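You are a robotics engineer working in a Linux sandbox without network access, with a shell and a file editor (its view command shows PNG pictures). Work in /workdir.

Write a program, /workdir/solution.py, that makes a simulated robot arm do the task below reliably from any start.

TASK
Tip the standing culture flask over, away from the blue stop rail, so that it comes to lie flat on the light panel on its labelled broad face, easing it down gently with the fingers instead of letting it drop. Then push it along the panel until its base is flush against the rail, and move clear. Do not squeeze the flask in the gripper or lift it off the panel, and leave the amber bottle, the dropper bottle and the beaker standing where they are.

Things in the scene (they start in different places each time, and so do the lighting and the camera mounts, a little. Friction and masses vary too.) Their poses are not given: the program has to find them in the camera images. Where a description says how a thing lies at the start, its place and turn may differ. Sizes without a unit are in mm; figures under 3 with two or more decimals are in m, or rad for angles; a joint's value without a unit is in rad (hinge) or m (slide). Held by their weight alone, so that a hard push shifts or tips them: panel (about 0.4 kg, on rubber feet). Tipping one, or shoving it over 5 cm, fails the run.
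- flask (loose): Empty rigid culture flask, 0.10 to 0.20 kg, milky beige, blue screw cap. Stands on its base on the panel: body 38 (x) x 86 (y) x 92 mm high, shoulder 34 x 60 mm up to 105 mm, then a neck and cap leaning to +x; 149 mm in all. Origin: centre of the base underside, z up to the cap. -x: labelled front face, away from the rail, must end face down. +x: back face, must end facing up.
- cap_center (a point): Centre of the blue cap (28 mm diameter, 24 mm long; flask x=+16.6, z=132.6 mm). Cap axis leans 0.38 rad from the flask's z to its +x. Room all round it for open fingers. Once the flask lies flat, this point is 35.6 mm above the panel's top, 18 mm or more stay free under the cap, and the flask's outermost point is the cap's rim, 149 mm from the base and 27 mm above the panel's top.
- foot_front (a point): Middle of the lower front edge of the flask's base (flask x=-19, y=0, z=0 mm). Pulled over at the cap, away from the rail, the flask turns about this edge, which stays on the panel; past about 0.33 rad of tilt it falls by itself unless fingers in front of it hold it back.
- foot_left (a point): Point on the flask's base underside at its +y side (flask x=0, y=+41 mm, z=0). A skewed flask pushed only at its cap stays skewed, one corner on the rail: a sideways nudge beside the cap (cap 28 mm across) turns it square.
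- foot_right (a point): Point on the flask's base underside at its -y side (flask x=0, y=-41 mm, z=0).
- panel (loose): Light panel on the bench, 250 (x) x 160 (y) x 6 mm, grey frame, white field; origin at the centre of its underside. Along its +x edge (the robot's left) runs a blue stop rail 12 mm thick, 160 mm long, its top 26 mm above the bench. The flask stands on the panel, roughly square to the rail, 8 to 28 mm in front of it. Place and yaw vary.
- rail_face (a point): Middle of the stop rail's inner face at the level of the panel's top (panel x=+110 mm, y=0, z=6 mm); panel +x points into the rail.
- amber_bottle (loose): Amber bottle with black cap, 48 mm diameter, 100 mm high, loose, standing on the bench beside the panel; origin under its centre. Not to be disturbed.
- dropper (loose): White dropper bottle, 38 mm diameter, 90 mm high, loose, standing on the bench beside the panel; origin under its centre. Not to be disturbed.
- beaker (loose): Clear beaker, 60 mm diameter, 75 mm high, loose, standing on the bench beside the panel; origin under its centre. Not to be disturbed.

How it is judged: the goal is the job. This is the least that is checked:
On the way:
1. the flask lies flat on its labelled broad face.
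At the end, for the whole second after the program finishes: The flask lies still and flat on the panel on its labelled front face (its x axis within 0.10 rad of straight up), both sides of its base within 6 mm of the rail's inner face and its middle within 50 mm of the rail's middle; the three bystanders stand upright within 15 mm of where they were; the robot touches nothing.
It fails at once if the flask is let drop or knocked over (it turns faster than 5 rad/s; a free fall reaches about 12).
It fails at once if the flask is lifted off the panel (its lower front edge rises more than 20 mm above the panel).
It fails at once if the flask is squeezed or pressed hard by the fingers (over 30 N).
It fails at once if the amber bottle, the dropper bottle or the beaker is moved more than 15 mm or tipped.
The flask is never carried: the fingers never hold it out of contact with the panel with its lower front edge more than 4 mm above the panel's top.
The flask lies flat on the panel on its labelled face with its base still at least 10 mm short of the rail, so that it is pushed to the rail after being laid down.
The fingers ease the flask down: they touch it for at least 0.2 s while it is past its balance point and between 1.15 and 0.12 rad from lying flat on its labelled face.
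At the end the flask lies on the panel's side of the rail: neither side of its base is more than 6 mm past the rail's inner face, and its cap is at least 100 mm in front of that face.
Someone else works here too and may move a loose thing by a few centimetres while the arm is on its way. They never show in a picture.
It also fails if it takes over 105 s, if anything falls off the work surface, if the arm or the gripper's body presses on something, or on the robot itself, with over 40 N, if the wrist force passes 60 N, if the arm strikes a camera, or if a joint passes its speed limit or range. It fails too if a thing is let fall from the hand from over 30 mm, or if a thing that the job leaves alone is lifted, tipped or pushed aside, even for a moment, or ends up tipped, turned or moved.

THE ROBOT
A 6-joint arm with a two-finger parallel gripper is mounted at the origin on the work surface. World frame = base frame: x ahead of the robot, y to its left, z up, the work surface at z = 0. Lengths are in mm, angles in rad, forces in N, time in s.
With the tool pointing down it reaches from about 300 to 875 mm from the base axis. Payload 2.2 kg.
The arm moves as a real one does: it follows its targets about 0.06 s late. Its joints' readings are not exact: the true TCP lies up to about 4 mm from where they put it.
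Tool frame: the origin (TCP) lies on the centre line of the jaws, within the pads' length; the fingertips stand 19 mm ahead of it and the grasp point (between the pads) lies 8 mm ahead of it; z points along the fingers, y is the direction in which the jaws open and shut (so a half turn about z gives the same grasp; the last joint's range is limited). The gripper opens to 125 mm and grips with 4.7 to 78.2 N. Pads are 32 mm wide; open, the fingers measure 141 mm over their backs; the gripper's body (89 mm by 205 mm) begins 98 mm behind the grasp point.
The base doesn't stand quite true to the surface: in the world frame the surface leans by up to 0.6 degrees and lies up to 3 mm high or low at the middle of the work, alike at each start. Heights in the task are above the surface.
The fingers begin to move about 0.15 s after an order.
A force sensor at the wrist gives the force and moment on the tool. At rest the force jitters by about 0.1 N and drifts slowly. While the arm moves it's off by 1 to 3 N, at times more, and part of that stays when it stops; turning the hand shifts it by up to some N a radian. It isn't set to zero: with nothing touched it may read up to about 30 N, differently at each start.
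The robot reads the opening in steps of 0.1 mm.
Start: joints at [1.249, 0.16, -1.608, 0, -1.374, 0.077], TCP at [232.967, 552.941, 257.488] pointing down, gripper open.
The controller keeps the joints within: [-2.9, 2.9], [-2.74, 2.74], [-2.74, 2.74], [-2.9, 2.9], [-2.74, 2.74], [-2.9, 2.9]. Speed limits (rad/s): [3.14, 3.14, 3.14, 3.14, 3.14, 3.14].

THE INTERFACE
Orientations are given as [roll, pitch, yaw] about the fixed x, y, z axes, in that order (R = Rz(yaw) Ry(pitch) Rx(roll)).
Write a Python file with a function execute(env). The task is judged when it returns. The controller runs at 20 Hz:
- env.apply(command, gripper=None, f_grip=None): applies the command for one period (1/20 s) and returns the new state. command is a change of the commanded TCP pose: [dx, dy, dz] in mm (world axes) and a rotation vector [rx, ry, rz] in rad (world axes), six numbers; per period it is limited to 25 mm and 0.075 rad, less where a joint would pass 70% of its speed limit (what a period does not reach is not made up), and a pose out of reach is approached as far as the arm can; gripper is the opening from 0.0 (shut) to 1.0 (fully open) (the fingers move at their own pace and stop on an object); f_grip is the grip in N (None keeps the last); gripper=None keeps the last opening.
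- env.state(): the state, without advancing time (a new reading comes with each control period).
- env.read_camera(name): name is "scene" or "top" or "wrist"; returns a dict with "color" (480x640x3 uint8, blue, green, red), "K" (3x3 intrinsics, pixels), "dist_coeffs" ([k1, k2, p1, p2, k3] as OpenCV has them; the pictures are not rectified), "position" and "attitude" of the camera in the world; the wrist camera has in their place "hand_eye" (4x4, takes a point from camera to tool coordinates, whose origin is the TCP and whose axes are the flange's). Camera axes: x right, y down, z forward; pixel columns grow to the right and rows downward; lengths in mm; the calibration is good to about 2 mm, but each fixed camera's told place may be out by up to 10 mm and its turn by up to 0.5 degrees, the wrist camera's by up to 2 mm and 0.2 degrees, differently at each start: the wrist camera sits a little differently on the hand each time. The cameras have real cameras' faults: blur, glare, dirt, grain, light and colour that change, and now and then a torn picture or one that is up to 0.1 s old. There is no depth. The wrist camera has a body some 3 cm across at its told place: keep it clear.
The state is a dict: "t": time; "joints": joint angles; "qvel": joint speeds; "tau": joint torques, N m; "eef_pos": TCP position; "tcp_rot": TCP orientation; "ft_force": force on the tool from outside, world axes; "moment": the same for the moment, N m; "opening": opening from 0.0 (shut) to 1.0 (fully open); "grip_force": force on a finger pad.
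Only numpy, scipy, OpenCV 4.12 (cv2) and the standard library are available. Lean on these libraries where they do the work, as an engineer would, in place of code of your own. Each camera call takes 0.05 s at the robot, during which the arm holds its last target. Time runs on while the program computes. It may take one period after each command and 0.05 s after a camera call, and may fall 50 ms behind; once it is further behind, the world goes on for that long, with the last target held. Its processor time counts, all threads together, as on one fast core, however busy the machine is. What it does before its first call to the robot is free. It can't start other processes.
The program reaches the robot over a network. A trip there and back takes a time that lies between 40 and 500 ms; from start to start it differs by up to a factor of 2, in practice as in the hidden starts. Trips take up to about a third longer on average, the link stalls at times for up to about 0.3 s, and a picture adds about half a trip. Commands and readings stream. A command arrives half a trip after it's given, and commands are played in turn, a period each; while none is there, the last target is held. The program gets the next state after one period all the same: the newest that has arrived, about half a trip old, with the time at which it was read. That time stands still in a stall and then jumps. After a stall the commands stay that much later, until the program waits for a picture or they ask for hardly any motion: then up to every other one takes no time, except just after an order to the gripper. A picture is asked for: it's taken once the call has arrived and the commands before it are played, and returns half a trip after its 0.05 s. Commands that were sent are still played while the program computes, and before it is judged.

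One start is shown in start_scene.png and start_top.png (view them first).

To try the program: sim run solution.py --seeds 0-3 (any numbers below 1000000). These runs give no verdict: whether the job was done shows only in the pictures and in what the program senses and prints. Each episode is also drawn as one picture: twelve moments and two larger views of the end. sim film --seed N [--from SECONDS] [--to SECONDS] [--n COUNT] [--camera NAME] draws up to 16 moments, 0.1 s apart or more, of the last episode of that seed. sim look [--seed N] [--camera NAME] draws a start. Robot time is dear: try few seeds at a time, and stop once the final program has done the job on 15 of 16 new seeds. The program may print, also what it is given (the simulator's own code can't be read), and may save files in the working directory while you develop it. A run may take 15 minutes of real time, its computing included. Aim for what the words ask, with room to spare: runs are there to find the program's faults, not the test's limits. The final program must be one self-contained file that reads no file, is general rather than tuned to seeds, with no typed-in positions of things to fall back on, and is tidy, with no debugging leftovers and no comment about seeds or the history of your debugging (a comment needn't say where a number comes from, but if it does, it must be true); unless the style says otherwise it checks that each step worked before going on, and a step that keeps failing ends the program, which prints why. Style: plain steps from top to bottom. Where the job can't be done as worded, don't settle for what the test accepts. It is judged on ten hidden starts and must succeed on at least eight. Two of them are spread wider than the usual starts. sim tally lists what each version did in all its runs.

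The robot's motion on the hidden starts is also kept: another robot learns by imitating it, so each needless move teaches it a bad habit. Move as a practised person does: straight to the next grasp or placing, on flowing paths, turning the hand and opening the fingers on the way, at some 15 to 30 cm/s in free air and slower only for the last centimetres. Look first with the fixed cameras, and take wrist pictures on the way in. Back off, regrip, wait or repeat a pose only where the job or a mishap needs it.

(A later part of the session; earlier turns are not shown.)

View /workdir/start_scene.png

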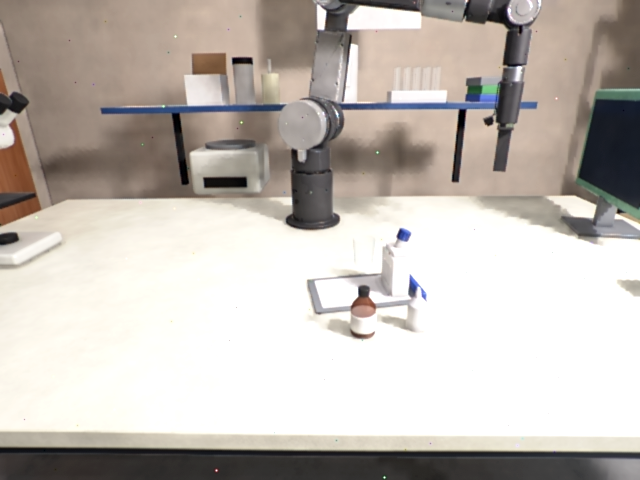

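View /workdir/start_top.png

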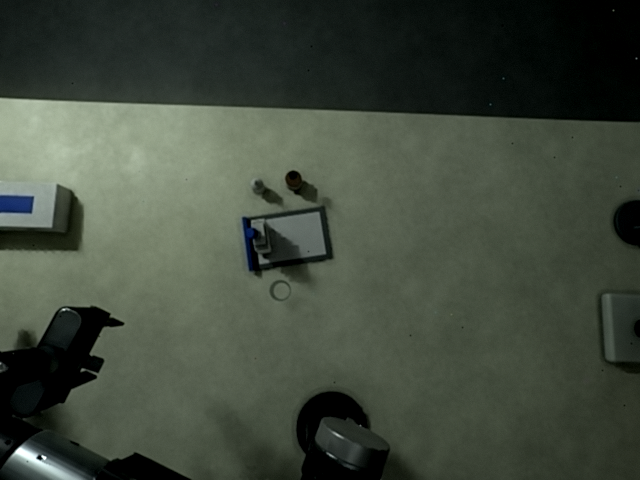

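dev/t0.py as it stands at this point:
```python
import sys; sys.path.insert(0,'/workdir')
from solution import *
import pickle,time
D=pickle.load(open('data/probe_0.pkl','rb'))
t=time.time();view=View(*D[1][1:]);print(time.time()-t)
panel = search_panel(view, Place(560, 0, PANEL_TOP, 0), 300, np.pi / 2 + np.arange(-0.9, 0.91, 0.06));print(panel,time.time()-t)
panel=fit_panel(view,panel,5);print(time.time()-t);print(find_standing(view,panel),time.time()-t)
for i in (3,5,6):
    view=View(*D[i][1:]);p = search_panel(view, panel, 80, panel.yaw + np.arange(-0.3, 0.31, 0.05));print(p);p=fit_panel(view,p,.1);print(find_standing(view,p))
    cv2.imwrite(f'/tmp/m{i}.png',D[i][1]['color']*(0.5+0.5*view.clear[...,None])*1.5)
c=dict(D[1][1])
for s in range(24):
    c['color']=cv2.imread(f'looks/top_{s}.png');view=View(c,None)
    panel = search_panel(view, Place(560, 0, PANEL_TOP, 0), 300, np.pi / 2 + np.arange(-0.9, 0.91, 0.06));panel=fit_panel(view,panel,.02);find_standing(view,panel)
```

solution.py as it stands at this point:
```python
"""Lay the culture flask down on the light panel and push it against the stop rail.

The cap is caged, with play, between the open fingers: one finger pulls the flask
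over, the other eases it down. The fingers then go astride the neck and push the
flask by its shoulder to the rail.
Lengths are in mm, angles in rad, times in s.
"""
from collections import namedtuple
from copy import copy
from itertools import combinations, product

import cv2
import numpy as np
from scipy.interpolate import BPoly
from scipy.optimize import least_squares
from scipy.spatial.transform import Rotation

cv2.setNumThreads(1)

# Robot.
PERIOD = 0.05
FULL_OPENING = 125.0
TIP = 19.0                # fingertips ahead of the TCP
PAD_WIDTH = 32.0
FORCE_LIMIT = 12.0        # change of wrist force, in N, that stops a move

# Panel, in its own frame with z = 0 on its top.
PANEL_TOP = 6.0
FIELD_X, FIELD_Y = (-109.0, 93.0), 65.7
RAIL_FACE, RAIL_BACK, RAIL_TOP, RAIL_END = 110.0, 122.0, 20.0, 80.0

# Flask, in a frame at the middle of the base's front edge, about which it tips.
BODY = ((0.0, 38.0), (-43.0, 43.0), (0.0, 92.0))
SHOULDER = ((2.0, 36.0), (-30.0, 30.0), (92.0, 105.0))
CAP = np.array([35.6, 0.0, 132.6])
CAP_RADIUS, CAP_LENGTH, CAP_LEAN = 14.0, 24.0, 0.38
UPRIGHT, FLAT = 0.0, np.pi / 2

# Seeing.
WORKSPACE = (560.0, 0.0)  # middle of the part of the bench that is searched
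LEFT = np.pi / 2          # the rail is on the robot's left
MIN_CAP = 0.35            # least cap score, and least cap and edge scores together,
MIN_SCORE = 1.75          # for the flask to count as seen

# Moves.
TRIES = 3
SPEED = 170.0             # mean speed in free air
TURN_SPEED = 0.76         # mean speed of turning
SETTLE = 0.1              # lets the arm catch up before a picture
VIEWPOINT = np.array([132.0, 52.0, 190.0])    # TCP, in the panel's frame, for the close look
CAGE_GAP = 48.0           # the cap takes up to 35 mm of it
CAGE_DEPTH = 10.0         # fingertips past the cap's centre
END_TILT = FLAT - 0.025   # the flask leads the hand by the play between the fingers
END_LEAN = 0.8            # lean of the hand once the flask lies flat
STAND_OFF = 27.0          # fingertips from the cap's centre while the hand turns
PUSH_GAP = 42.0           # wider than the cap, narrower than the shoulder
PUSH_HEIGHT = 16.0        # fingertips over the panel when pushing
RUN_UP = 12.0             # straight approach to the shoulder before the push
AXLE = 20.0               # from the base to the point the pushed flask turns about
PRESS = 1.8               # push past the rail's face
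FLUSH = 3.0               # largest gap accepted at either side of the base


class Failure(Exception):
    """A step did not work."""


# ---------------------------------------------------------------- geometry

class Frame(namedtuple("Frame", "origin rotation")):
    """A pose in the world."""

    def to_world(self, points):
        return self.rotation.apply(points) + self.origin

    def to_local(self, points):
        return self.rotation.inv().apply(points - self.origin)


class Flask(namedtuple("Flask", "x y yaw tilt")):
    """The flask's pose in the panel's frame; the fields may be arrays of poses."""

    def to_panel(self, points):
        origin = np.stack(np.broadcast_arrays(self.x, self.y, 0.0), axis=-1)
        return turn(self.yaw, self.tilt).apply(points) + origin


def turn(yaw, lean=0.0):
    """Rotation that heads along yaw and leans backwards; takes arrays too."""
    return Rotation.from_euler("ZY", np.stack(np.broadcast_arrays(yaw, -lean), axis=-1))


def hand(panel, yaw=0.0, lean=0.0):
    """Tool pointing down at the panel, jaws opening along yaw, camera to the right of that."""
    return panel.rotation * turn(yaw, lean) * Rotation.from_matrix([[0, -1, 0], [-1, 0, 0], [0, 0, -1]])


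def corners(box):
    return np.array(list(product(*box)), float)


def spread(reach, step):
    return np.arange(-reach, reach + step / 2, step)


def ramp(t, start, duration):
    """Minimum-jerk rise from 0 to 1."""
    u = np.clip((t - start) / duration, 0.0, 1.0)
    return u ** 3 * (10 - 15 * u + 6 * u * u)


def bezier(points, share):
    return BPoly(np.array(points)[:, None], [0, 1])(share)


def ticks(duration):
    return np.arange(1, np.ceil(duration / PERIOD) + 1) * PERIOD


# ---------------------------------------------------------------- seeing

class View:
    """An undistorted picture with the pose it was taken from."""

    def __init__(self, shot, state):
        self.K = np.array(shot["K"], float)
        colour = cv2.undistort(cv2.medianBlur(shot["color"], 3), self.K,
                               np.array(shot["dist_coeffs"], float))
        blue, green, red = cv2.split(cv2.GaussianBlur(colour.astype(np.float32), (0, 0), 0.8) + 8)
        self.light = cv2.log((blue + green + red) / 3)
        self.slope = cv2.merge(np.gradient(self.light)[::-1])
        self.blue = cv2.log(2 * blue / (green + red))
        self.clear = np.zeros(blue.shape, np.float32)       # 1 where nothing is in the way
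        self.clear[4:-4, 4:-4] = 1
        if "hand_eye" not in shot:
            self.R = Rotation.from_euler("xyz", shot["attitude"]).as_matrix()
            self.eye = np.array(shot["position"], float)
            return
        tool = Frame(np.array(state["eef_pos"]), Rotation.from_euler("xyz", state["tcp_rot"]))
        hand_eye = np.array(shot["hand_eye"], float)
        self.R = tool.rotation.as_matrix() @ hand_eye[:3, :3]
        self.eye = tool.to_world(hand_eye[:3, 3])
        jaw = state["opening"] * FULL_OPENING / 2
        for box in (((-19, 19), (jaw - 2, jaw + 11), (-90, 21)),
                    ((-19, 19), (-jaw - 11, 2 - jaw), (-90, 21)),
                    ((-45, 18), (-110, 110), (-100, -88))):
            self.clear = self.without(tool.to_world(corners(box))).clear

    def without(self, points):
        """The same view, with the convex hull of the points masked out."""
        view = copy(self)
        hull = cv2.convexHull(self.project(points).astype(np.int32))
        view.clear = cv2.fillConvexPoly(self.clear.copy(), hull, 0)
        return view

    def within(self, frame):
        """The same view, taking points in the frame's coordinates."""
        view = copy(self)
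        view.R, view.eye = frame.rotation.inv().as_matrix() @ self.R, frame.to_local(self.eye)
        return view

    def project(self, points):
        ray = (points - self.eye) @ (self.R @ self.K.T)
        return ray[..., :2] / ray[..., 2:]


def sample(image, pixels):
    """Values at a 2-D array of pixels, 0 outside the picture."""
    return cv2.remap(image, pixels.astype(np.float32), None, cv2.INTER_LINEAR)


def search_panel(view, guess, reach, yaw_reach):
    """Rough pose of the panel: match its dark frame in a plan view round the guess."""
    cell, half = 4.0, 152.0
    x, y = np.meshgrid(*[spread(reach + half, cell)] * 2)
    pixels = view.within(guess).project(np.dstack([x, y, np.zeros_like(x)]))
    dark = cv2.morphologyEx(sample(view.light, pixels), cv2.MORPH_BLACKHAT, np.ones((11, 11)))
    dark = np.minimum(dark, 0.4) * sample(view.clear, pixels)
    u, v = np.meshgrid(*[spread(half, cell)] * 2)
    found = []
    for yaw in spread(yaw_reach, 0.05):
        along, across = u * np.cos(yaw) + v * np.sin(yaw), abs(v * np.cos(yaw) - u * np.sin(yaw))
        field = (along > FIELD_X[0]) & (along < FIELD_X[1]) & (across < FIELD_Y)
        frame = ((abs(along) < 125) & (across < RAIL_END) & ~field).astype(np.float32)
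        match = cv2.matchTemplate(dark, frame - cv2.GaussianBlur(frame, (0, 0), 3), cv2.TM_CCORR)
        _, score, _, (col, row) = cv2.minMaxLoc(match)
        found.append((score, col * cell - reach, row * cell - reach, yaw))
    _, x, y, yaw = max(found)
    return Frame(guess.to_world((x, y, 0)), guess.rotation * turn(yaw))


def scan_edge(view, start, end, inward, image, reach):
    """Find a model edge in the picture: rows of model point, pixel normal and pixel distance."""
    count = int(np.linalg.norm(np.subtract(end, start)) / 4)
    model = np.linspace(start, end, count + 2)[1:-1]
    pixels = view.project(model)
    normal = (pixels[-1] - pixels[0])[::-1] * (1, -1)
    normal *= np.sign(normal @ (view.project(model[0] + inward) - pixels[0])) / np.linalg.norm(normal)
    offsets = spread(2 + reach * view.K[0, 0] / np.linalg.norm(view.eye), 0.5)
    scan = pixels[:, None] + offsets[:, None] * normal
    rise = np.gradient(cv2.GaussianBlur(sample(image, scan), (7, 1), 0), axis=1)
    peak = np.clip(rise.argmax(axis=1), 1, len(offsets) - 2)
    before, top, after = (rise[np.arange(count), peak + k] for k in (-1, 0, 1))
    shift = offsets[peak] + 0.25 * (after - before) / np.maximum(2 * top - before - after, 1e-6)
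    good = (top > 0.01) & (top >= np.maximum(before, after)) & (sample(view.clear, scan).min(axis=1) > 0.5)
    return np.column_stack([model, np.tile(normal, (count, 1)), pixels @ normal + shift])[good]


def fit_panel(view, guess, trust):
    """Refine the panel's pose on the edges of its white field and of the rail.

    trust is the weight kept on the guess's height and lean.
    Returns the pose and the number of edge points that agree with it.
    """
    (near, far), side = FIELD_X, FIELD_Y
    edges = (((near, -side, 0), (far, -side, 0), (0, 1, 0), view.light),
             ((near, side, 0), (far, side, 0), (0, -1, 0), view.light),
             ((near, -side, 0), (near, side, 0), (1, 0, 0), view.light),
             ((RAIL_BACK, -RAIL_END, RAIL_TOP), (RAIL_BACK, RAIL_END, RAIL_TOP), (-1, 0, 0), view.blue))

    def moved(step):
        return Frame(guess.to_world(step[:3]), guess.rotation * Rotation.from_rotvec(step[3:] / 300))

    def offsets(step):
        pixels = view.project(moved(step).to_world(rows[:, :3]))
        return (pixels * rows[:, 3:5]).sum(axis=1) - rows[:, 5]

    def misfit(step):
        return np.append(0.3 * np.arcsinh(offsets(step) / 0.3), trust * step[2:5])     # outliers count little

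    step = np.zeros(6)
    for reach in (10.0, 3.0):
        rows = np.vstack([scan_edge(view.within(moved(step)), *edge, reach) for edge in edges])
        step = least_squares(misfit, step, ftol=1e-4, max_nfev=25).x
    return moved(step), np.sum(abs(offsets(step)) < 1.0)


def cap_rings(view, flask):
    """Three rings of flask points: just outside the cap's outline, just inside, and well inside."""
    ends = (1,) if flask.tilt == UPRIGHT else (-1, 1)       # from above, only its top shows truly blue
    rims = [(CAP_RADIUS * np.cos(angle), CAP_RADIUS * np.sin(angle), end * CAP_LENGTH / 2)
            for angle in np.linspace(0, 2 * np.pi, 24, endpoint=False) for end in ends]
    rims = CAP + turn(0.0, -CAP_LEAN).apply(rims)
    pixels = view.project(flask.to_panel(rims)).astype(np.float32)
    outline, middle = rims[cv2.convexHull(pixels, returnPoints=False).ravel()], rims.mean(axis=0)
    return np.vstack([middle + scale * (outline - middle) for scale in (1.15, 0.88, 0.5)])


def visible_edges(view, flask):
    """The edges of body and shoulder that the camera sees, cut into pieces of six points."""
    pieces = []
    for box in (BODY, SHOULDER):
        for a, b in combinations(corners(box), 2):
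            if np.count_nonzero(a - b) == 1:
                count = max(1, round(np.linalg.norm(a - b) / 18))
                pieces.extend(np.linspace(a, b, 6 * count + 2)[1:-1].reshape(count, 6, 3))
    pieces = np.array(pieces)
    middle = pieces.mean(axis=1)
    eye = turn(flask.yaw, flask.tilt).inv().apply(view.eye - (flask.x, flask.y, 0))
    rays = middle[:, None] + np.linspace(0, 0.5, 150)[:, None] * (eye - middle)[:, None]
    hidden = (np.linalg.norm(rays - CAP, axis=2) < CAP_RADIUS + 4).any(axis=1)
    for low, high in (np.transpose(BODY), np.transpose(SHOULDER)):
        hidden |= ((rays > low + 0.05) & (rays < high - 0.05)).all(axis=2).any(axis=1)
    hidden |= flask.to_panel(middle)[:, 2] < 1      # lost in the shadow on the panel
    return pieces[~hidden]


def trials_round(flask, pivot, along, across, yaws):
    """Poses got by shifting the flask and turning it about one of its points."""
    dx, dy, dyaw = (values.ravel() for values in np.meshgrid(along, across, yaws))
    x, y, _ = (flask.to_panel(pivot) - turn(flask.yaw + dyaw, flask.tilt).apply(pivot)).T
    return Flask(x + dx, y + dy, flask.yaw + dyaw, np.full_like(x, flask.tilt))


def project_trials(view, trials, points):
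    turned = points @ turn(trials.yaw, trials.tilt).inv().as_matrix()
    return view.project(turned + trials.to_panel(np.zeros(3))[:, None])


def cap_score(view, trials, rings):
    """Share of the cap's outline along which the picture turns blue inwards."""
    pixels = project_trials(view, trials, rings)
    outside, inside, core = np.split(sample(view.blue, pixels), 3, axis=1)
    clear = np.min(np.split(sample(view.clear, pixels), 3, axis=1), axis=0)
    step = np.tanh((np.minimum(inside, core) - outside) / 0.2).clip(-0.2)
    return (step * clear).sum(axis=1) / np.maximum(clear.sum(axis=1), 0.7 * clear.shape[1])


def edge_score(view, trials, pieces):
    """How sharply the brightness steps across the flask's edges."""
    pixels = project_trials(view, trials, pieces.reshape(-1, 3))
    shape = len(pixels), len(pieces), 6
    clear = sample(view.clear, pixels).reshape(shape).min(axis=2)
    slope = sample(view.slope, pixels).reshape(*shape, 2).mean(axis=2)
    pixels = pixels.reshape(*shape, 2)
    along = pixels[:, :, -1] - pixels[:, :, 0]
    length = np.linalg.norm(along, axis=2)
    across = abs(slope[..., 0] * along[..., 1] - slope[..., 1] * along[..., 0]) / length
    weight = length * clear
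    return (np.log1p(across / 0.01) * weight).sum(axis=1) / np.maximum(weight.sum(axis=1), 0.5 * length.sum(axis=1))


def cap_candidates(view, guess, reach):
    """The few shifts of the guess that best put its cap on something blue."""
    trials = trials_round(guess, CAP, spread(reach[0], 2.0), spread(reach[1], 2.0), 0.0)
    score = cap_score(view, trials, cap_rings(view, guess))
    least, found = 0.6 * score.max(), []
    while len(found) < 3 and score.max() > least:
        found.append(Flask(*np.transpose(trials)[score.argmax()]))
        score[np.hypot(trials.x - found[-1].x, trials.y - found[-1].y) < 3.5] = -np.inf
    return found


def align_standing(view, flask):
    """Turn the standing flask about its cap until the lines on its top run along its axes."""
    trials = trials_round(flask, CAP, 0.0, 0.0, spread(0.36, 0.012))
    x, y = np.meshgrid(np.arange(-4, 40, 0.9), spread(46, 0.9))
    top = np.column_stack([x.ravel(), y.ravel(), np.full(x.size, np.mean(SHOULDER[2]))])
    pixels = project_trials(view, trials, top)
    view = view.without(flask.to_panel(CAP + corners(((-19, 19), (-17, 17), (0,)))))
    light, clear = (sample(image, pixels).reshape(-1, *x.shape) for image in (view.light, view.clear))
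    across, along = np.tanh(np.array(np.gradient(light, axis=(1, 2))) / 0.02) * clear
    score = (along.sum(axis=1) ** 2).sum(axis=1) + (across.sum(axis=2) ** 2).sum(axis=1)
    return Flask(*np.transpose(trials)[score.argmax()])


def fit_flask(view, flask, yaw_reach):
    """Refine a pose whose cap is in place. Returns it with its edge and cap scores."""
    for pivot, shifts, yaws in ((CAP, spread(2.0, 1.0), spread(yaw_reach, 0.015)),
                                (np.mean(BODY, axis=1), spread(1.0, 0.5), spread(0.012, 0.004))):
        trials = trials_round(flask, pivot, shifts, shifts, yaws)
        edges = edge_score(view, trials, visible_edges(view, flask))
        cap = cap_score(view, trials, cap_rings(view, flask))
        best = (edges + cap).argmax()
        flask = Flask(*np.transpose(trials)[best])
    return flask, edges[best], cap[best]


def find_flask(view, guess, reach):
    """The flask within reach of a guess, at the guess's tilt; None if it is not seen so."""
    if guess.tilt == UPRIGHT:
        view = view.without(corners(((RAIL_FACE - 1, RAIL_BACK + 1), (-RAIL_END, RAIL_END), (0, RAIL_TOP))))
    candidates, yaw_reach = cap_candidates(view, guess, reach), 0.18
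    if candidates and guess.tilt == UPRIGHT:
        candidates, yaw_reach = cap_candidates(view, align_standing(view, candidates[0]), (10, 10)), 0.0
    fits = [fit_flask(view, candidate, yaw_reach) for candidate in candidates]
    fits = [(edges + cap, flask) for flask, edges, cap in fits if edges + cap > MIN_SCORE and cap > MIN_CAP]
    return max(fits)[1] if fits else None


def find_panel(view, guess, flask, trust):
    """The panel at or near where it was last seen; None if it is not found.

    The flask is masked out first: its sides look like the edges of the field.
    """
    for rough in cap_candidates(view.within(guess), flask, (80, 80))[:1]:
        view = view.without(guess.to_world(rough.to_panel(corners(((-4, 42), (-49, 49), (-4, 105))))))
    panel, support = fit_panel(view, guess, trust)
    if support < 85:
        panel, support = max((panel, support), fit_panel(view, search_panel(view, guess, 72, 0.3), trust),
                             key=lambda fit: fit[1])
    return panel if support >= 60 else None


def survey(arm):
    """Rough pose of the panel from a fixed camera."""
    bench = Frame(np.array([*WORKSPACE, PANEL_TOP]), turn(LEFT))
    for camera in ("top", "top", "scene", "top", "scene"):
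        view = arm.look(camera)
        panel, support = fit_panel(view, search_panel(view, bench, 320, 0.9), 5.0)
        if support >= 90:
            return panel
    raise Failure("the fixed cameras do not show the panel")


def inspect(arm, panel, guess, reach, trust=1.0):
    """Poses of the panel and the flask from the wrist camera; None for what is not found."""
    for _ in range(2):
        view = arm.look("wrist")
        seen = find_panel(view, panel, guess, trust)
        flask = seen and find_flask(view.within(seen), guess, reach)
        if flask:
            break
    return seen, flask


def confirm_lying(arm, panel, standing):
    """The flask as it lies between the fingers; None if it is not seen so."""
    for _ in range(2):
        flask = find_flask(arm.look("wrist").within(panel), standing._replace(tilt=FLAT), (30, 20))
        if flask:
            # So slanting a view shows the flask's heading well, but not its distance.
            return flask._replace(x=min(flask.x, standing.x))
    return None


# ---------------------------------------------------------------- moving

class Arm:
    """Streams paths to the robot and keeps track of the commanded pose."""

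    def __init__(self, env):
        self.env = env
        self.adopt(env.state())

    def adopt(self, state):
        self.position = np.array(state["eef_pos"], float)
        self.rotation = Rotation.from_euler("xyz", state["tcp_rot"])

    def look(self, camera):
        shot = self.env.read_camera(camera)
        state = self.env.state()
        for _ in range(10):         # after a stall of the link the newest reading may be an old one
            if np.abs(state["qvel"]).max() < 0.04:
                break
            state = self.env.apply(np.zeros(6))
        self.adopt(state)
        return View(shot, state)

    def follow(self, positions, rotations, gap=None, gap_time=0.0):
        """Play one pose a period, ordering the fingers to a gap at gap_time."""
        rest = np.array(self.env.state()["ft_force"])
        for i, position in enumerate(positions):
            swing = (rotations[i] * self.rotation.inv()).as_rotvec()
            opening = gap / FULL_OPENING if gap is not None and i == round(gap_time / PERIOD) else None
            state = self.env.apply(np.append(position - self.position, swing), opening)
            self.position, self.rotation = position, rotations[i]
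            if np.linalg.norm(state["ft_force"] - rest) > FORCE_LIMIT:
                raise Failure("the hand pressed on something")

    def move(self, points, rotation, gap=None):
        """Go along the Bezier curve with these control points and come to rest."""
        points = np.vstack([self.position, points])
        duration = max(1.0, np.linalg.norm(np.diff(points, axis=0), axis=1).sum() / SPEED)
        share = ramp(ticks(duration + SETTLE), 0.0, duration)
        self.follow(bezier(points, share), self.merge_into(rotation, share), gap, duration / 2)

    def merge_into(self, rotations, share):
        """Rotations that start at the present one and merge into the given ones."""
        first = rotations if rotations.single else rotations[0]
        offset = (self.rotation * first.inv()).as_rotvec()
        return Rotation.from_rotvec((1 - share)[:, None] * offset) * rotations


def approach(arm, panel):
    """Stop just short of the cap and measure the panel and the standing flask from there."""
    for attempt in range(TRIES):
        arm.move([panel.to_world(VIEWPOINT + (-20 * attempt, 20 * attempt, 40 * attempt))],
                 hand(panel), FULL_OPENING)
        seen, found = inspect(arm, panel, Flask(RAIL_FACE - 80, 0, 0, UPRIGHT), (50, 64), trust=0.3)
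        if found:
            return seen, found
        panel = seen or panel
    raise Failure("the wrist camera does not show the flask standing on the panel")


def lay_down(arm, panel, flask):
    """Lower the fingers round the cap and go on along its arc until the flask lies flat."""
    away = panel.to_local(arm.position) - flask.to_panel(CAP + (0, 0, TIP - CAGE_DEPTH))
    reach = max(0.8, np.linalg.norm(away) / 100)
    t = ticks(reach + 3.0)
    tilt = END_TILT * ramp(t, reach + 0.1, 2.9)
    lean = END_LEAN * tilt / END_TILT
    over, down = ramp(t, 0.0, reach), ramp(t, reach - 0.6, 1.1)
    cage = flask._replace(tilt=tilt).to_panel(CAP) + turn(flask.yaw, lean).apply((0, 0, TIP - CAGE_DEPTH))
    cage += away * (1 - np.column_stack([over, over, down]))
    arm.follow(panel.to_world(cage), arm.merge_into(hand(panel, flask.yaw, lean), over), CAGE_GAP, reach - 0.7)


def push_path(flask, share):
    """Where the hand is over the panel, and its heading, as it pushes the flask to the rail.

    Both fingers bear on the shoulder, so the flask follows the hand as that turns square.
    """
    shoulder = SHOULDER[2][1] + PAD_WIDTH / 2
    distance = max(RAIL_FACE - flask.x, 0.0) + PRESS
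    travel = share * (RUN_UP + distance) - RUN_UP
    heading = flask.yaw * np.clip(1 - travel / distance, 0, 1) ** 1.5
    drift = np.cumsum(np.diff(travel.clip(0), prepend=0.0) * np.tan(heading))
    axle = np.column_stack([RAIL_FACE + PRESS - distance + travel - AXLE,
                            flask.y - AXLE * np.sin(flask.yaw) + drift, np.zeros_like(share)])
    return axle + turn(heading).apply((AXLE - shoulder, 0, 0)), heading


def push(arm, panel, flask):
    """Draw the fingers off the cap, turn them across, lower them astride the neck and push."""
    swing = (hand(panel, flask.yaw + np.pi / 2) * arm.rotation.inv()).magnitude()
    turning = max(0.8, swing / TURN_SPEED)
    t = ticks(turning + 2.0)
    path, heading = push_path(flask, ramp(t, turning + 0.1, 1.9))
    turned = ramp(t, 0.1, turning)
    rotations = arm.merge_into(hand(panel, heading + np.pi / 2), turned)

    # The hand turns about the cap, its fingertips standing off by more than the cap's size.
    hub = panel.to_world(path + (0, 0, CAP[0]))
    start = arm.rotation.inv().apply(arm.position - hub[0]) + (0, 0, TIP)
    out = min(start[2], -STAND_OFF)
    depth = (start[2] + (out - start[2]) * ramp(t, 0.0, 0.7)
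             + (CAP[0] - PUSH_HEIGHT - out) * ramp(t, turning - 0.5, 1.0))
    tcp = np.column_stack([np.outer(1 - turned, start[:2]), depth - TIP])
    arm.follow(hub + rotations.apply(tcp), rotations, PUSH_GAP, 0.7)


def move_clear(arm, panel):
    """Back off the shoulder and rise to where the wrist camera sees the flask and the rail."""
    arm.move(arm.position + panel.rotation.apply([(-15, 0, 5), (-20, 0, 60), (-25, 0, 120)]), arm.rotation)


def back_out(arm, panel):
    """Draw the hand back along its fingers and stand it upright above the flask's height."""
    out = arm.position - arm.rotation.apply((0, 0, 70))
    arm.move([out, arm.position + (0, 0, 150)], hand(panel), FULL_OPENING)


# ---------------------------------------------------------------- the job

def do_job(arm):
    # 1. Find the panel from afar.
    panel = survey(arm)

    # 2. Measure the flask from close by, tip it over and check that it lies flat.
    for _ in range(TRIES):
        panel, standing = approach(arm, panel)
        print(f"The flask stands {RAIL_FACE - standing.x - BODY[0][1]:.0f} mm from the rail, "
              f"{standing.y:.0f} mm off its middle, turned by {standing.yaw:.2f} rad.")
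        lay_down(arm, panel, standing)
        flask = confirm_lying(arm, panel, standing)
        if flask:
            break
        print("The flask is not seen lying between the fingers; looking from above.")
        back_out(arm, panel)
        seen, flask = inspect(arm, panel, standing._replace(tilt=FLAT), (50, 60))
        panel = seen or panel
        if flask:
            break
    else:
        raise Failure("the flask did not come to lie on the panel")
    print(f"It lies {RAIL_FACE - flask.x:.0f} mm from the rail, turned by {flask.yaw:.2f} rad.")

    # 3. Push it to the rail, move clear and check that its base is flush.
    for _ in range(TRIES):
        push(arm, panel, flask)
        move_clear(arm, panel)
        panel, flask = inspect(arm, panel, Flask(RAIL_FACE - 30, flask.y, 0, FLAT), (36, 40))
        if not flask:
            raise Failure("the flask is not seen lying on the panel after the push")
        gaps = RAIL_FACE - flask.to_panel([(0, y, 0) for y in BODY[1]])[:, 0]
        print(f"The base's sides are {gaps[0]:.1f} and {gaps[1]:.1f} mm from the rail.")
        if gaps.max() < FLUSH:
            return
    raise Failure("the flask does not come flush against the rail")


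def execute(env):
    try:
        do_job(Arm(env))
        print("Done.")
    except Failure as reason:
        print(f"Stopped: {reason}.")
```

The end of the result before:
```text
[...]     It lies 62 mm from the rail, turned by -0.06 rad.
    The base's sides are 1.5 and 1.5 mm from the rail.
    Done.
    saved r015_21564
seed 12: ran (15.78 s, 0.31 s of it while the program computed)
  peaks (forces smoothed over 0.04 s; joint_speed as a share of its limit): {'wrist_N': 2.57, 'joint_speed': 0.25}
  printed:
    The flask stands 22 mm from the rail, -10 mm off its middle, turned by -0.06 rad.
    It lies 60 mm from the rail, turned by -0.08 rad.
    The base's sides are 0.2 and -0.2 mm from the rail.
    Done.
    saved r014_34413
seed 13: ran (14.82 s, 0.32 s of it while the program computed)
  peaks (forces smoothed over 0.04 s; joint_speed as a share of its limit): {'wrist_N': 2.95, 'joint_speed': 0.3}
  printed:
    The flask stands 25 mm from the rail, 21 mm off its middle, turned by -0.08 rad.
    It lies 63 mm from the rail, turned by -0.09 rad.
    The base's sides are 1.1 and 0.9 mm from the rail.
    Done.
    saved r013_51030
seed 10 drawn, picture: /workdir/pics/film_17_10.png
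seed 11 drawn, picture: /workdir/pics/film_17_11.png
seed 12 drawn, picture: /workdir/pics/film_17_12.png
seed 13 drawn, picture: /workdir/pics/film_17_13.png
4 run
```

```bash
cd /workdir; python3 dev/t1.py 16 15 14 13; sim film --seed 13 --from 4.2 --to 8.7 --n 16 --camera wrist; python3 - <<'E'
import pickle,glob,numpy as np
for a in (16,15,14,13):
    D,L=pickle.load(open(glob.glob('/workdir/data/r%03d*'%a)[0],'rb'))
    t1,t2,t3=[d[2]['t'] for d in D[1:4]]
    print(a,'grip',[round(l[2]['grip_force'],1) for l in L if t1<l[2]['t']<t3][::4])
E
```

View /workdir/pics/v.png

```text
run 16 4
   top [542.7 -22.8   6. ] [-0.    -0.     1.308] 168 Fmax 3.4
   panel [539.2 -23.5   5.9] [-0.003  0.011  1.311] 147
   flask [ 54.033 -15.509   0.048   0.      1.632   0.936]
   t 0.24
   flask [ 65.541 -13.693   0.044   1.571   2.251   0.841]
   panel [538.7 -24.3   4.3] [-0.003  0.011  1.313] 81
   flask [110.499 -17.061  -0.008   1.571   2.493   0.87 ]
run 15 4
   top [483.9  31.    6. ] [-0.    -0.     1.226] 172 Fmax 3.0
   panel [488.9  28.4   7.4] [-0.003  0.012  1.22 ] 149
   flask [48.079 18.862 -0.072  0.     1.356  0.929]
   t 0.23
   flask [56.696 19.663 -0.061  1.571  2.371  0.842]
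   panel [492.3  28.4   5. ] [-0.003  0.011  1.219] 90
   flask [108.5    20.163   0.      1.571   2.651   0.904]
run 14 4
   top [631.3   0.2   6. ] [-0.    -0.     1.332] 162 Fmax 3.6
   panel [627.3  -7.    9. ] [-0.     0.014  1.332] 140
   flask [49.564 -9.865 -0.06   0.     1.469  0.986]
   t 0.23
   flask [ 58.416 -10.533  -0.079   1.571   2.136   0.837]
   panel [627.6  -5.4   7.6] [-0.     0.013  1.333] 85
   flask [110.    -10.717  -0.004   1.571   2.516   0.886]
run 13 4
   top [608.7 142.9   6. ] [-0.     0.     1.394] 165 Fmax 3.9
   panel [594.4 133.8   7.7] [0.002 0.012 1.394] 147
   flask [47.098 20.637 -0.076  0.     1.304  0.954]
   t 0.24
   flask [53.448 19.838 -0.087  1.571  2.224  0.777]
   panel [596.9 135.9   5.5] [0.003 0.011 1.393] 97
   flask [108.99   20.901  -0.003   1.571   2.492   0.872]
picture: /workdir/pics/part_1_13.png
16 grip [0.0, 0.0, 0.0, 0.0, 0.0, 0.0, 0.0, 0.0, 0.0, 0.1, 0.1, 0.1, 0.0, 0.1, 0.2, 0.2, 0.2, 0.2, 0.0, 0.0, 0.0, 0.0, 0.0, 0.0, 0.0, 0.0, 0.0, 0.0, 0.0, 0.0, 0.0, 0.0, 0.0, 0.0, 0.0, 0.0, 0.5, 0.3, 0.2, 0.3, 0.4, 0.4, 1.2, 1.4, 0.0, 0.0, 0.0]
15 grip [0.0, 0.0, 0.0, 0.0, 0.0, 0.0, 0.0, 0.0, 0.1, 0.1, 0.0, 0.0, 0.1, 0.1, 0.2, 0.2, 0.2, 0.0, 0.0, 0.0, 0.0, 0.0, 0.0, 0.0, 0.0, 0.0, 0.0, 0.0, 0.0, 0.0, 0.0, 0.0, 0.0, 0.0, 0.0, 0.0, 0.4, 0.5, 0.5, 0.5, 0.5, 0.5, 0.5, 0.0, 0.0, 0.0, 0.0]
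14 grip [0.0, 0.0, 0.0, 0.0, 0.0, 0.0, 0.0, 0.0, 0.0, 0.1, 0.1, 0.0, 0.0, 0.1, 0.2, 0.2, 0.2, 0.2, 0.0, 0.0, 0.0, 0.0, 0.0, 0.0, 0.0, 0.0, 0.0, 0.0, 0.0, 0.0, 0.0, 0.0, 0.0, 0.0, 0.0, 0.0, 0.2, 0.4, 0.4, 0.5, 0.6, 0.8, 0.9, 0.6, 0.0, 0.0, 0.0]
13 grip [0.0, 0.0, 0.0, 0.0, 0.0, 0.0, 0.0, 0.0, 0.1, 0.1, 0.1, 0.0, 0.1, 0.1, 0.2, 0.2, 0.2, 0.0, 0.0, 0.0, 0.0, 0.0, 0.0, 0.0, 0.0, 0.0, 0.0, 0.0, 0.0, 0.0, 0.0, 0.0, 0.0, 0.0, 0.0, 0.0, 0.7, 1.0, 1.0, 1.0, 1.0, 0.9, 0.9, 0.0, 0.0, 0.0, 0.0]
```

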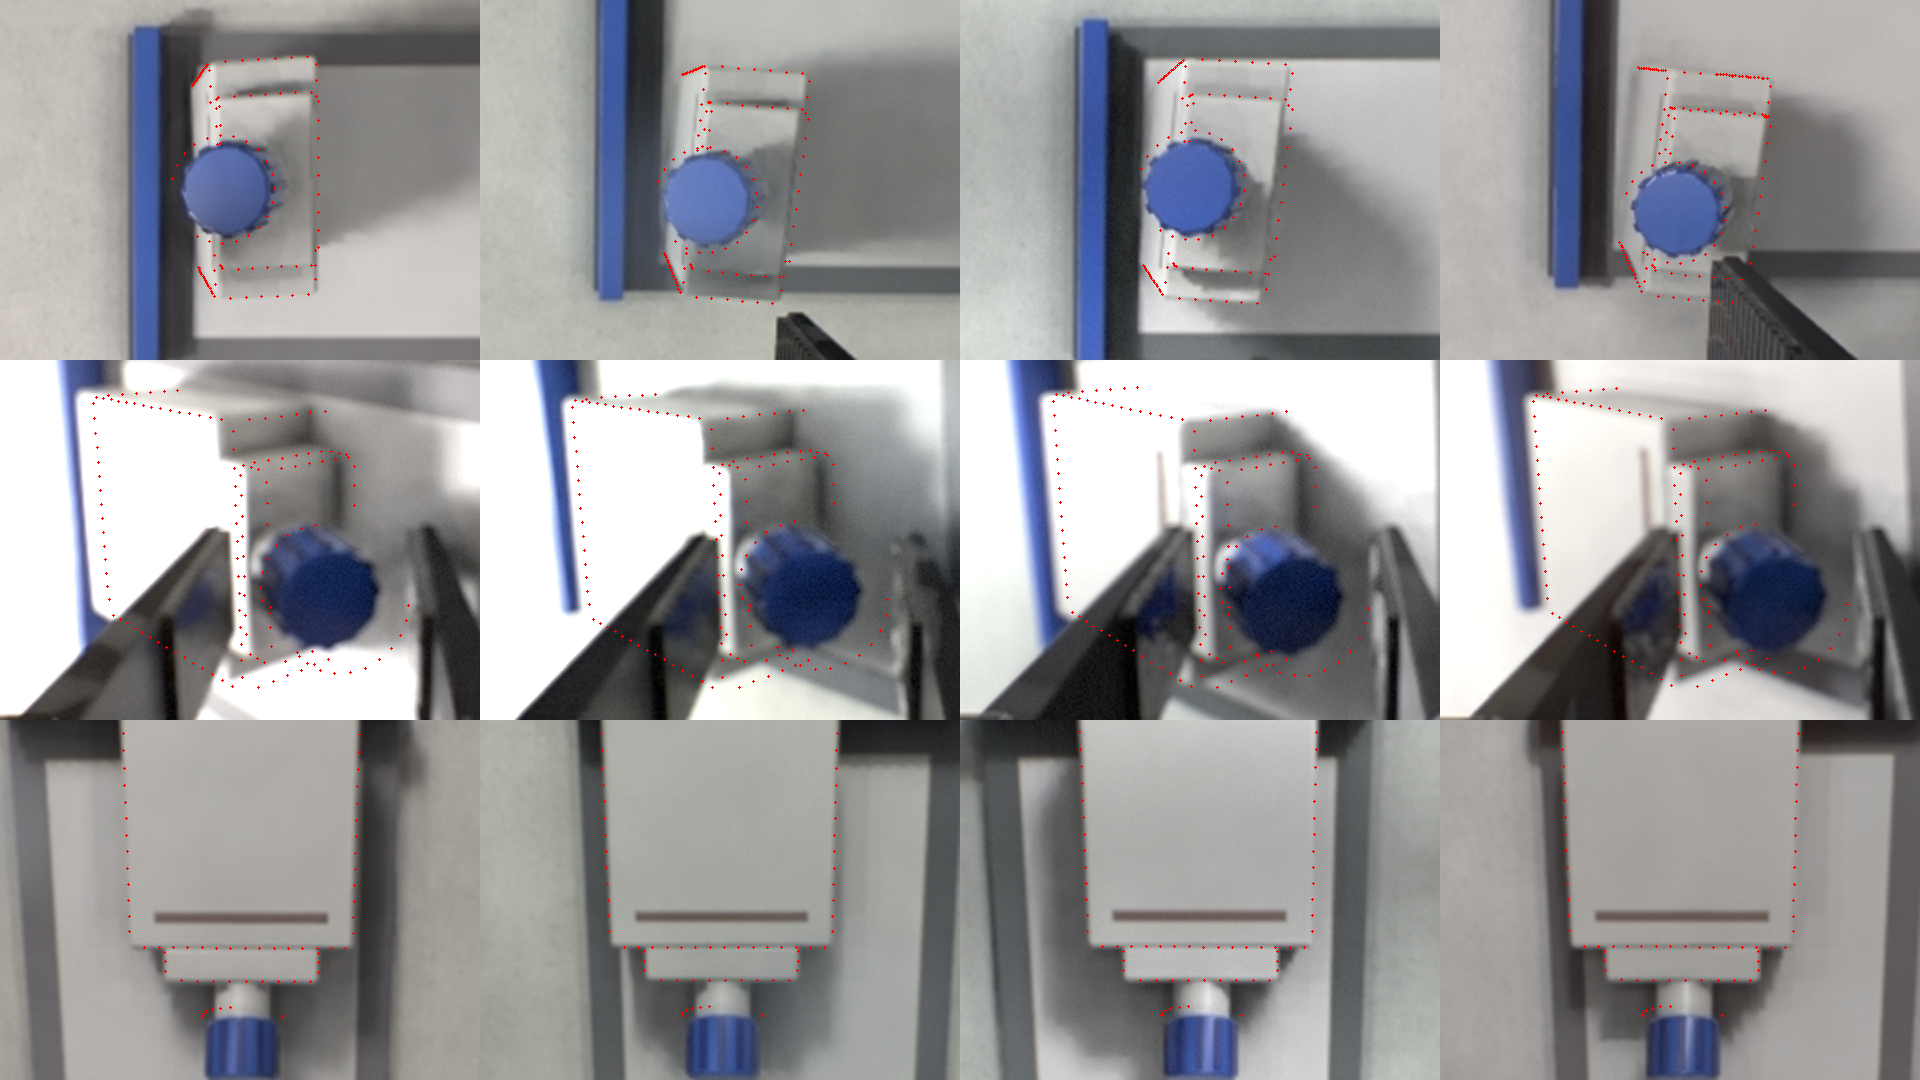

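View /workdir/pics/part_1_13.png

```bash
cd /workdir; python3 - <<'E'
import subprocess,cv2,numpy as np,re
out=[]
for s in range(2,14):
    r=subprocess.run(f'sim film --seed {s} --from 0 --to 4.2 --n 2 --camera scene',shell=True,capture_output=True,text=True).stdout
    im=cv2.imread(re.search(r'/\S+png',r).group(0)); out.append(im)
print(out[0].shape)
h,w=out[0].shape[:2]
cv2.imwrite('pics/w0.png',out[0])
import pickle; pickle.dump(out,open('/tmp/o.pkl','wb'))
E
```

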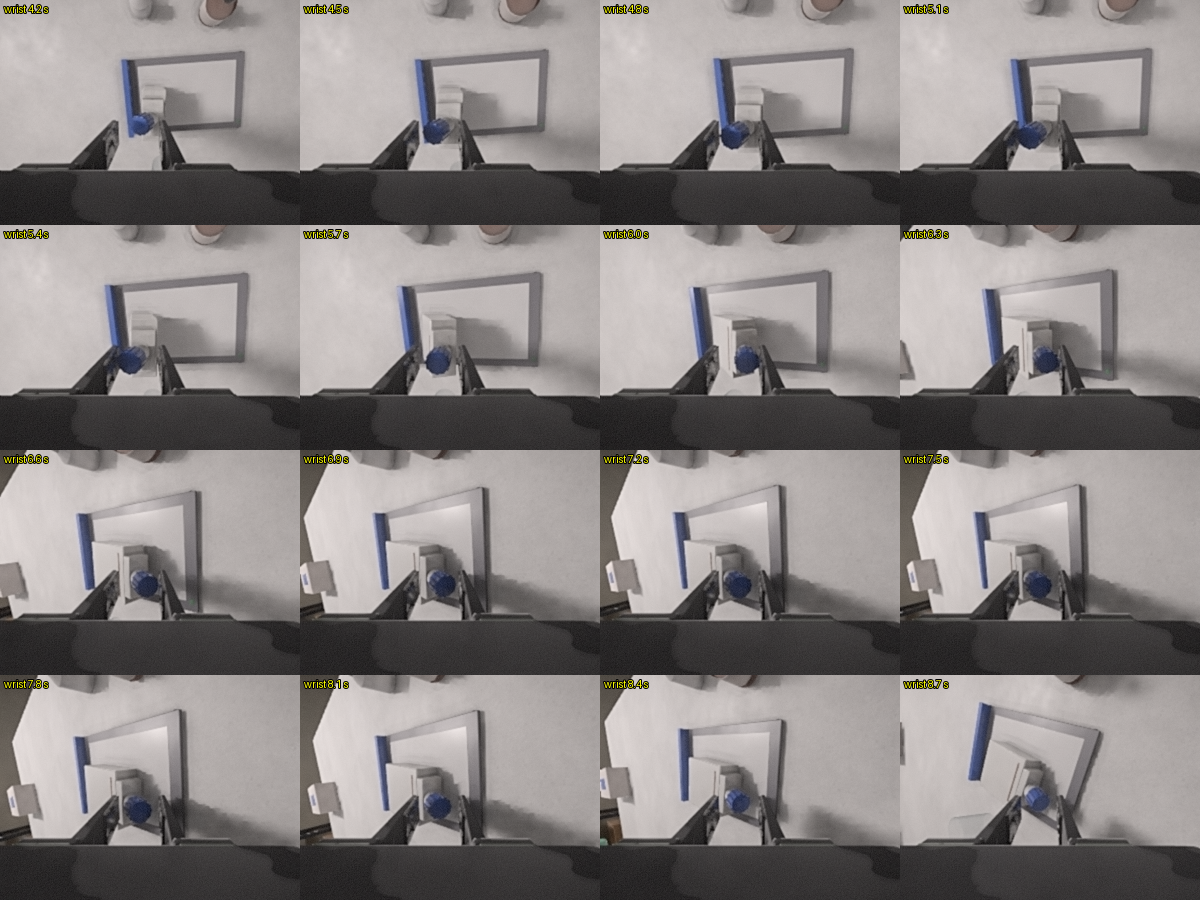

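```text
(450, 1200, 3)
```

```bash
cd /workdir; python3 - <<'E'
import pickle,cv2,numpy as np
o=pickle.load(open('/tmp/o.pkl','rb'));t=[]
for im in o:
    a,b=[cv2.cvtColor(im[170:360,x+190:x+450],cv2.COLOR_BGR2GRAY) for x in (0,600)]
    t.append(cv2.resize(cv2.merge([a,a,b]),None,fx=1.8,fy=1.8))
cv2.imwrite('pics/v.png',np.vstack([np.hstack(t[i:i+4]) for i in (0,4,8)]))
E
```

View /workdir/pics/v.png

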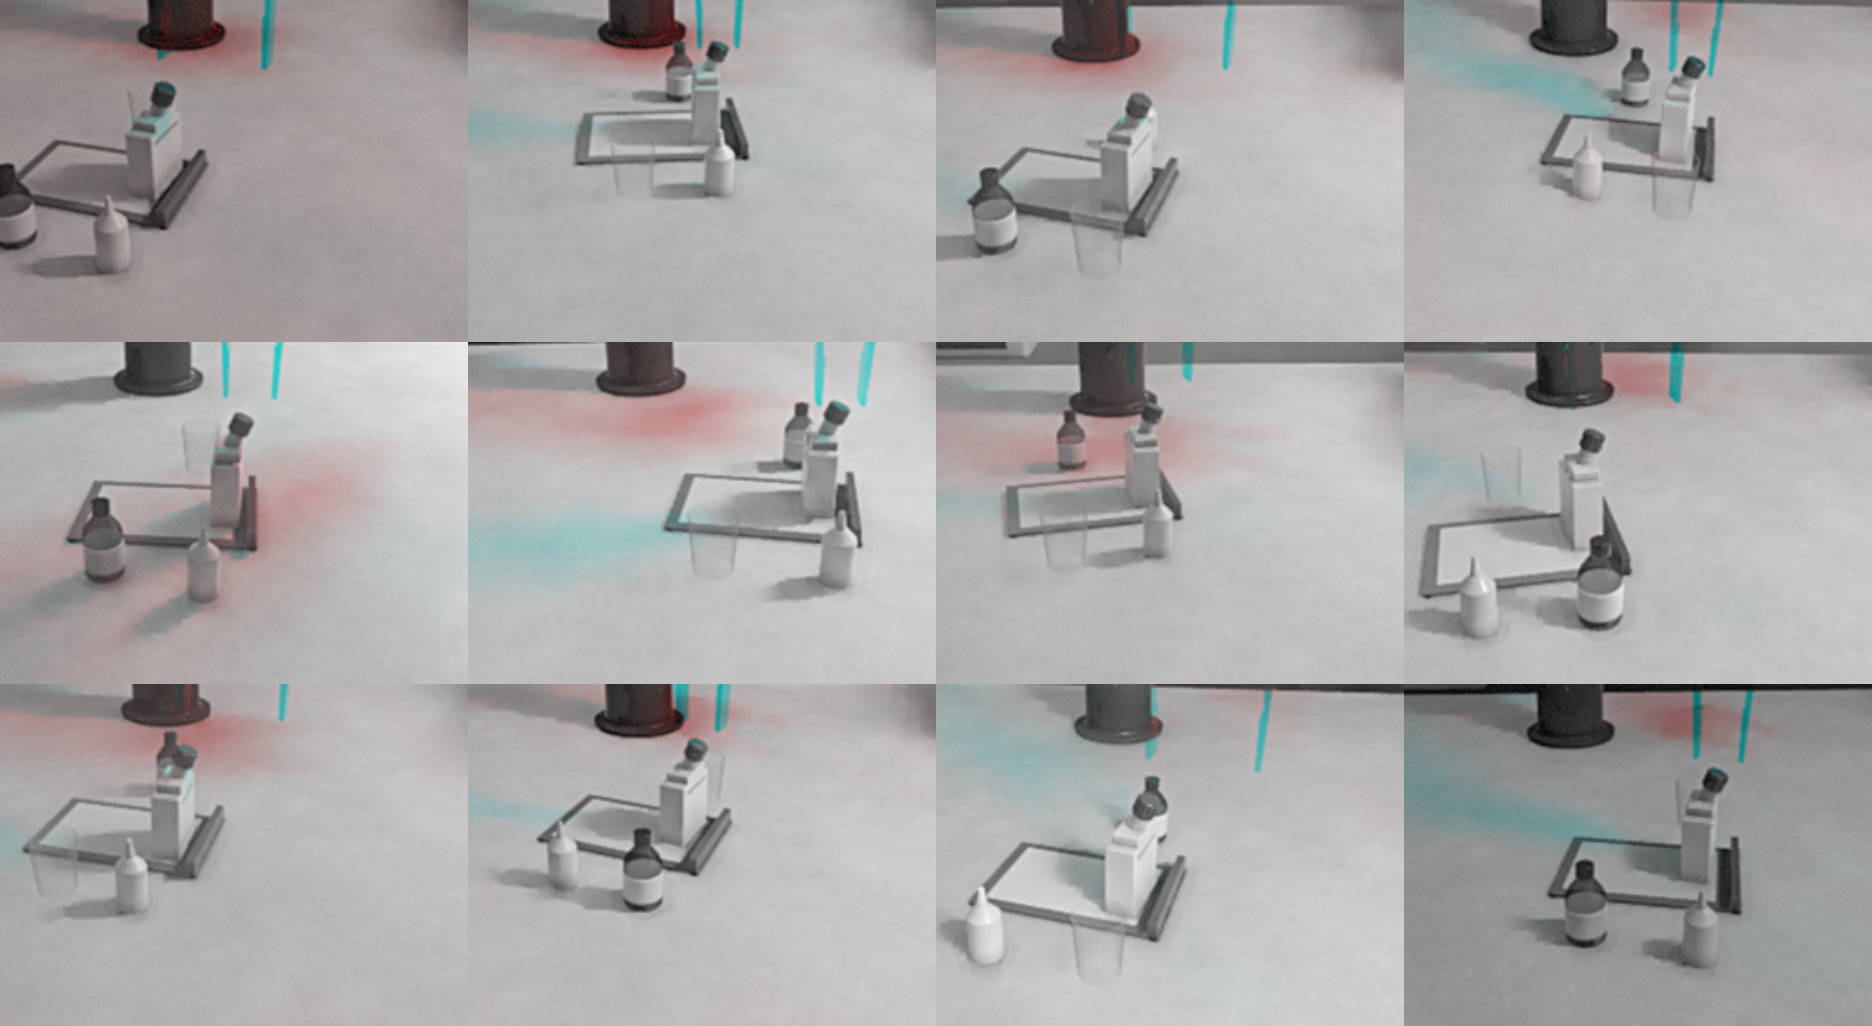

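```bash
cd /workdir; python3 - <<'E'
s=open('solution.py').read()
s=s.replace('''    Returns the pose and the number of edge points that agree with it.''','''    Returns the pose and its support: the number of points that agree with it on the
    lengthwise edges or on the crosswise ones, whichever is less.''')
s=s.replace('''    return moved(step), np.sum(abs(offsets(step)) < 1.0)
''','''    agreeing = rows[abs(offsets(step)) < 1.0]
    lengthwise = np.isclose(abs(agreeing[:, 1]), side)
    return moved(step), min(lengthwise.sum(), (~lengthwise).sum())
''')
a=s.index('    panel, support = fit_panel(view, guess, trust)'); b=s.index('def survey')
s=s[:a]+'''    fits = [fit_panel(view, start, trust) for start in (guess, search_panel(view, guess, 72, 0.3))]
    panel, support = max(fits, key=lambda fit: fit[1])
    return panel if support >= MIN_SUPPORT else None


'''+s[b:]
s=s.replace("support >= 90","support >= 2 * MIN_SUPPORT").replace("MIN_CAP = 0.35","MIN_SUPPORT = 16          # least number of edge points for the panel to count as seen\nMIN_CAP = 0.35").replace("PRESS = 1.8","PRESS = 2.5")
open('solution.py','w').write(s)
E
cat > dev/t4.py <<'E'
import sys; sys.path.insert(0,'/workdir')
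import solution as S
from solution import *
import pickle,glob
np.set_printoptions(precision=2,suppress=True)
class A:
    def __init__(s,D): s.D=list(D)
    def look(s,n): s.c=s.D.pop(0) if s.D else s.c; s.v=View(*s.c[1:]); return s.v
rng=np.random.default_rng(0)
for a in range(7,17):
    D,L=pickle.load(open(glob.glob('data/r%03d*'%a)[0],'rb'))
    top=survey(A(D[:1])); p0,f0=inspect(A(D[1:2]),top,Flask(30,0,0,0.),(50,64),.3); e=[]
    for k in range(8):
        an=rng.uniform(0,6.3);r=rng.uniform(15,65)
        g=Frame(top.origin+[r*np.cos(an),r*np.sin(an),0],top.rotation*turn(rng.uniform(-.2,.2)))
        p,f=inspect(A(D[1:2]),g,Flask(30,0,0,0.),(50,64),.3)
        e.append([np.linalg.norm(p.to_world([110,0,0])-p0.to_world([110,0,0])),np.linalg.norm(p.to_world(f.to_panel(CAP))-p0.to_world(f0.to_panel(CAP))),abs(f.yaw-f0.yaw)] if f else [99]*3)
    print(a,np.max(e,0))
D,L=pickle.load(open(glob.glob('data/r007*')[0],'rb'));c=dict(D[0][1]);sc=dict(pickle.load(open('data/probe_0.pkl','rb'))[0][1])
bench = Frame(np.array([*WORKSPACE, PANEL_TOP]), turn(LEFT))
for cam,n in ((c,'top'),(sc,'scene')):
  out=[]
  for s in range(24):
    cam['color']=cv2.imread(f'looks/{n}_{s}.png');v=View(cam,None);p,su=fit_panel(v, search_panel(v, bench, 320, 0.9), 5.0);out.append((int(su),*p.origin[:2].astype(int).tolist()))
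  print(n,out)
E
python3 dev/t4.py; python3 dev/t1.py 7 9 10 11 12 13 14 15 16 | grep -e panel -e top
```

```text
7 [0.21 0.17 0.01]
8 [0.13 0.55 0.  ]
9 [0.06 0.1  0.  ]
10 [0.14 0.6  0.01]
11 [0.1  0.56 0.  ]
12 [0.02 0.03 0.01]
13 [0.56 0.5  0.  ]
14 [0.06 0.15 0.  ]
15 [0.35 0.34 0.02]
16 [0.12 0.47 0.  ]
top [(69, 599, -6), (72, 495, 16), (46, 593, -73), (72, 493, 23), (40, 574, -11), (71, 478, 112), (72, 547, 42), (38, 556, 163), (72, 485, 2), (67, 626, -20), (40, 555, -19), (40, 482, 9), (72, 622, -4), (40, 599, 127), (72, 579, 24), (39, 547, 72), (72, 523, -112), (70, 509, -113), (43, 454, 138), (38, 530, 167), (68, 460, 60), (72, 443, -13), (40, 544, -30), (40, 660, -33)]
scene [(35, 606, 3), (35, 520, 19), (61, 601, -39), (32, 471, 77), (27, 618, 8), (40, 503, 121), (40, 577, 35), (72, 563, 217), (30, 537, 27), (31, 666, -11), (41, 521, -17), (37, 509, 41), (29, 652, 15), (30, 629, 146), (32, 558, 32), (52, 558, 94), (30, 571, -64), (40, 532, -86), (39, 456, 172), (30, 589, 167), (28, 463, 56), (37, 458, -24), (31, 583, 26), (32, 685, 0)]
   top [478.7 112.6   6. ] [-0.    -0.     1.407] 71 Fmax 2.8
   panel [477.6 110.6   6.7] [-0.003  0.009  1.41 ] 62
   panel [477.5 113.5   4.5] [-0.003  0.008  1.412] 29
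   top [559.7  37.4   6. ] [-0.    -0.     1.488] 72 Fmax 3.2
   panel [557.7  38.1   7.9] [-0.003  0.019  1.48 ] 64
   panel [559.4  39.5   6.3] [-0.003  0.018  1.479] 32
   top [494.8 -13.6   6. ] [-0.     0.     1.786] 72 Fmax 2.6
   panel [489.4 -11.4   6.4] [-0.     0.015  1.788] 64
   panel [490.9  -9.8   5.3] [-0.     0.014  1.788] 29
   top [559.8 187.4   6. ] [-0.     0.     1.374] 44 Fmax 3.9
   panel [557.8 186.8   8.1] [-0.006  0.011  1.371] 72
   panel [558.1 186.9   5.6] [-0.005  0.01   1.369] 30
   top [651.2 -15.8   6. ] [-0.     0.     1.769] 72 Fmax 3.6
   panel [635.8 -22.6   7.9] [-0.002  0.016  1.782] 68
   panel [637.5 -19.3   6.5] [-0.002  0.016  1.78 ] 34
   top [608.7 142.9   6. ] [-0.     0.     1.394] 66 Fmax 3.9
   panel [594.4 133.8   7.7] [0.002 0.012 1.394] 68
   panel [596.9 135.9   5.5] [0.003 0.011 1.393] 34
   top [631.3   0.2   6. ] [-0.    -0.     1.332] 72 Fmax 3.6
   panel [627.3  -7.    9. ] [-0.     0.014  1.332] 65
   panel [627.6  -5.4   7.6] [-0.     0.013  1.333] 28
   top [483.9  31.    6. ] [-0.    -0.     1.226] 72 Fmax 3.0
   panel [488.9  28.4   7.4] [-0.003  0.012  1.22 ] 68
   panel [492.3  28.4   5. ] [-0.003  0.011  1.219] 27
   top [542.7 -22.8   6. ] [-0.    -0.     1.308] 72 Fmax 3.4
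   panel [539.2 -23.5   5.9] [-0.003  0.011  1.311] 71
   panel [538.7 -24.3   4.3] [-0.003  0.011  1.313] 26
```

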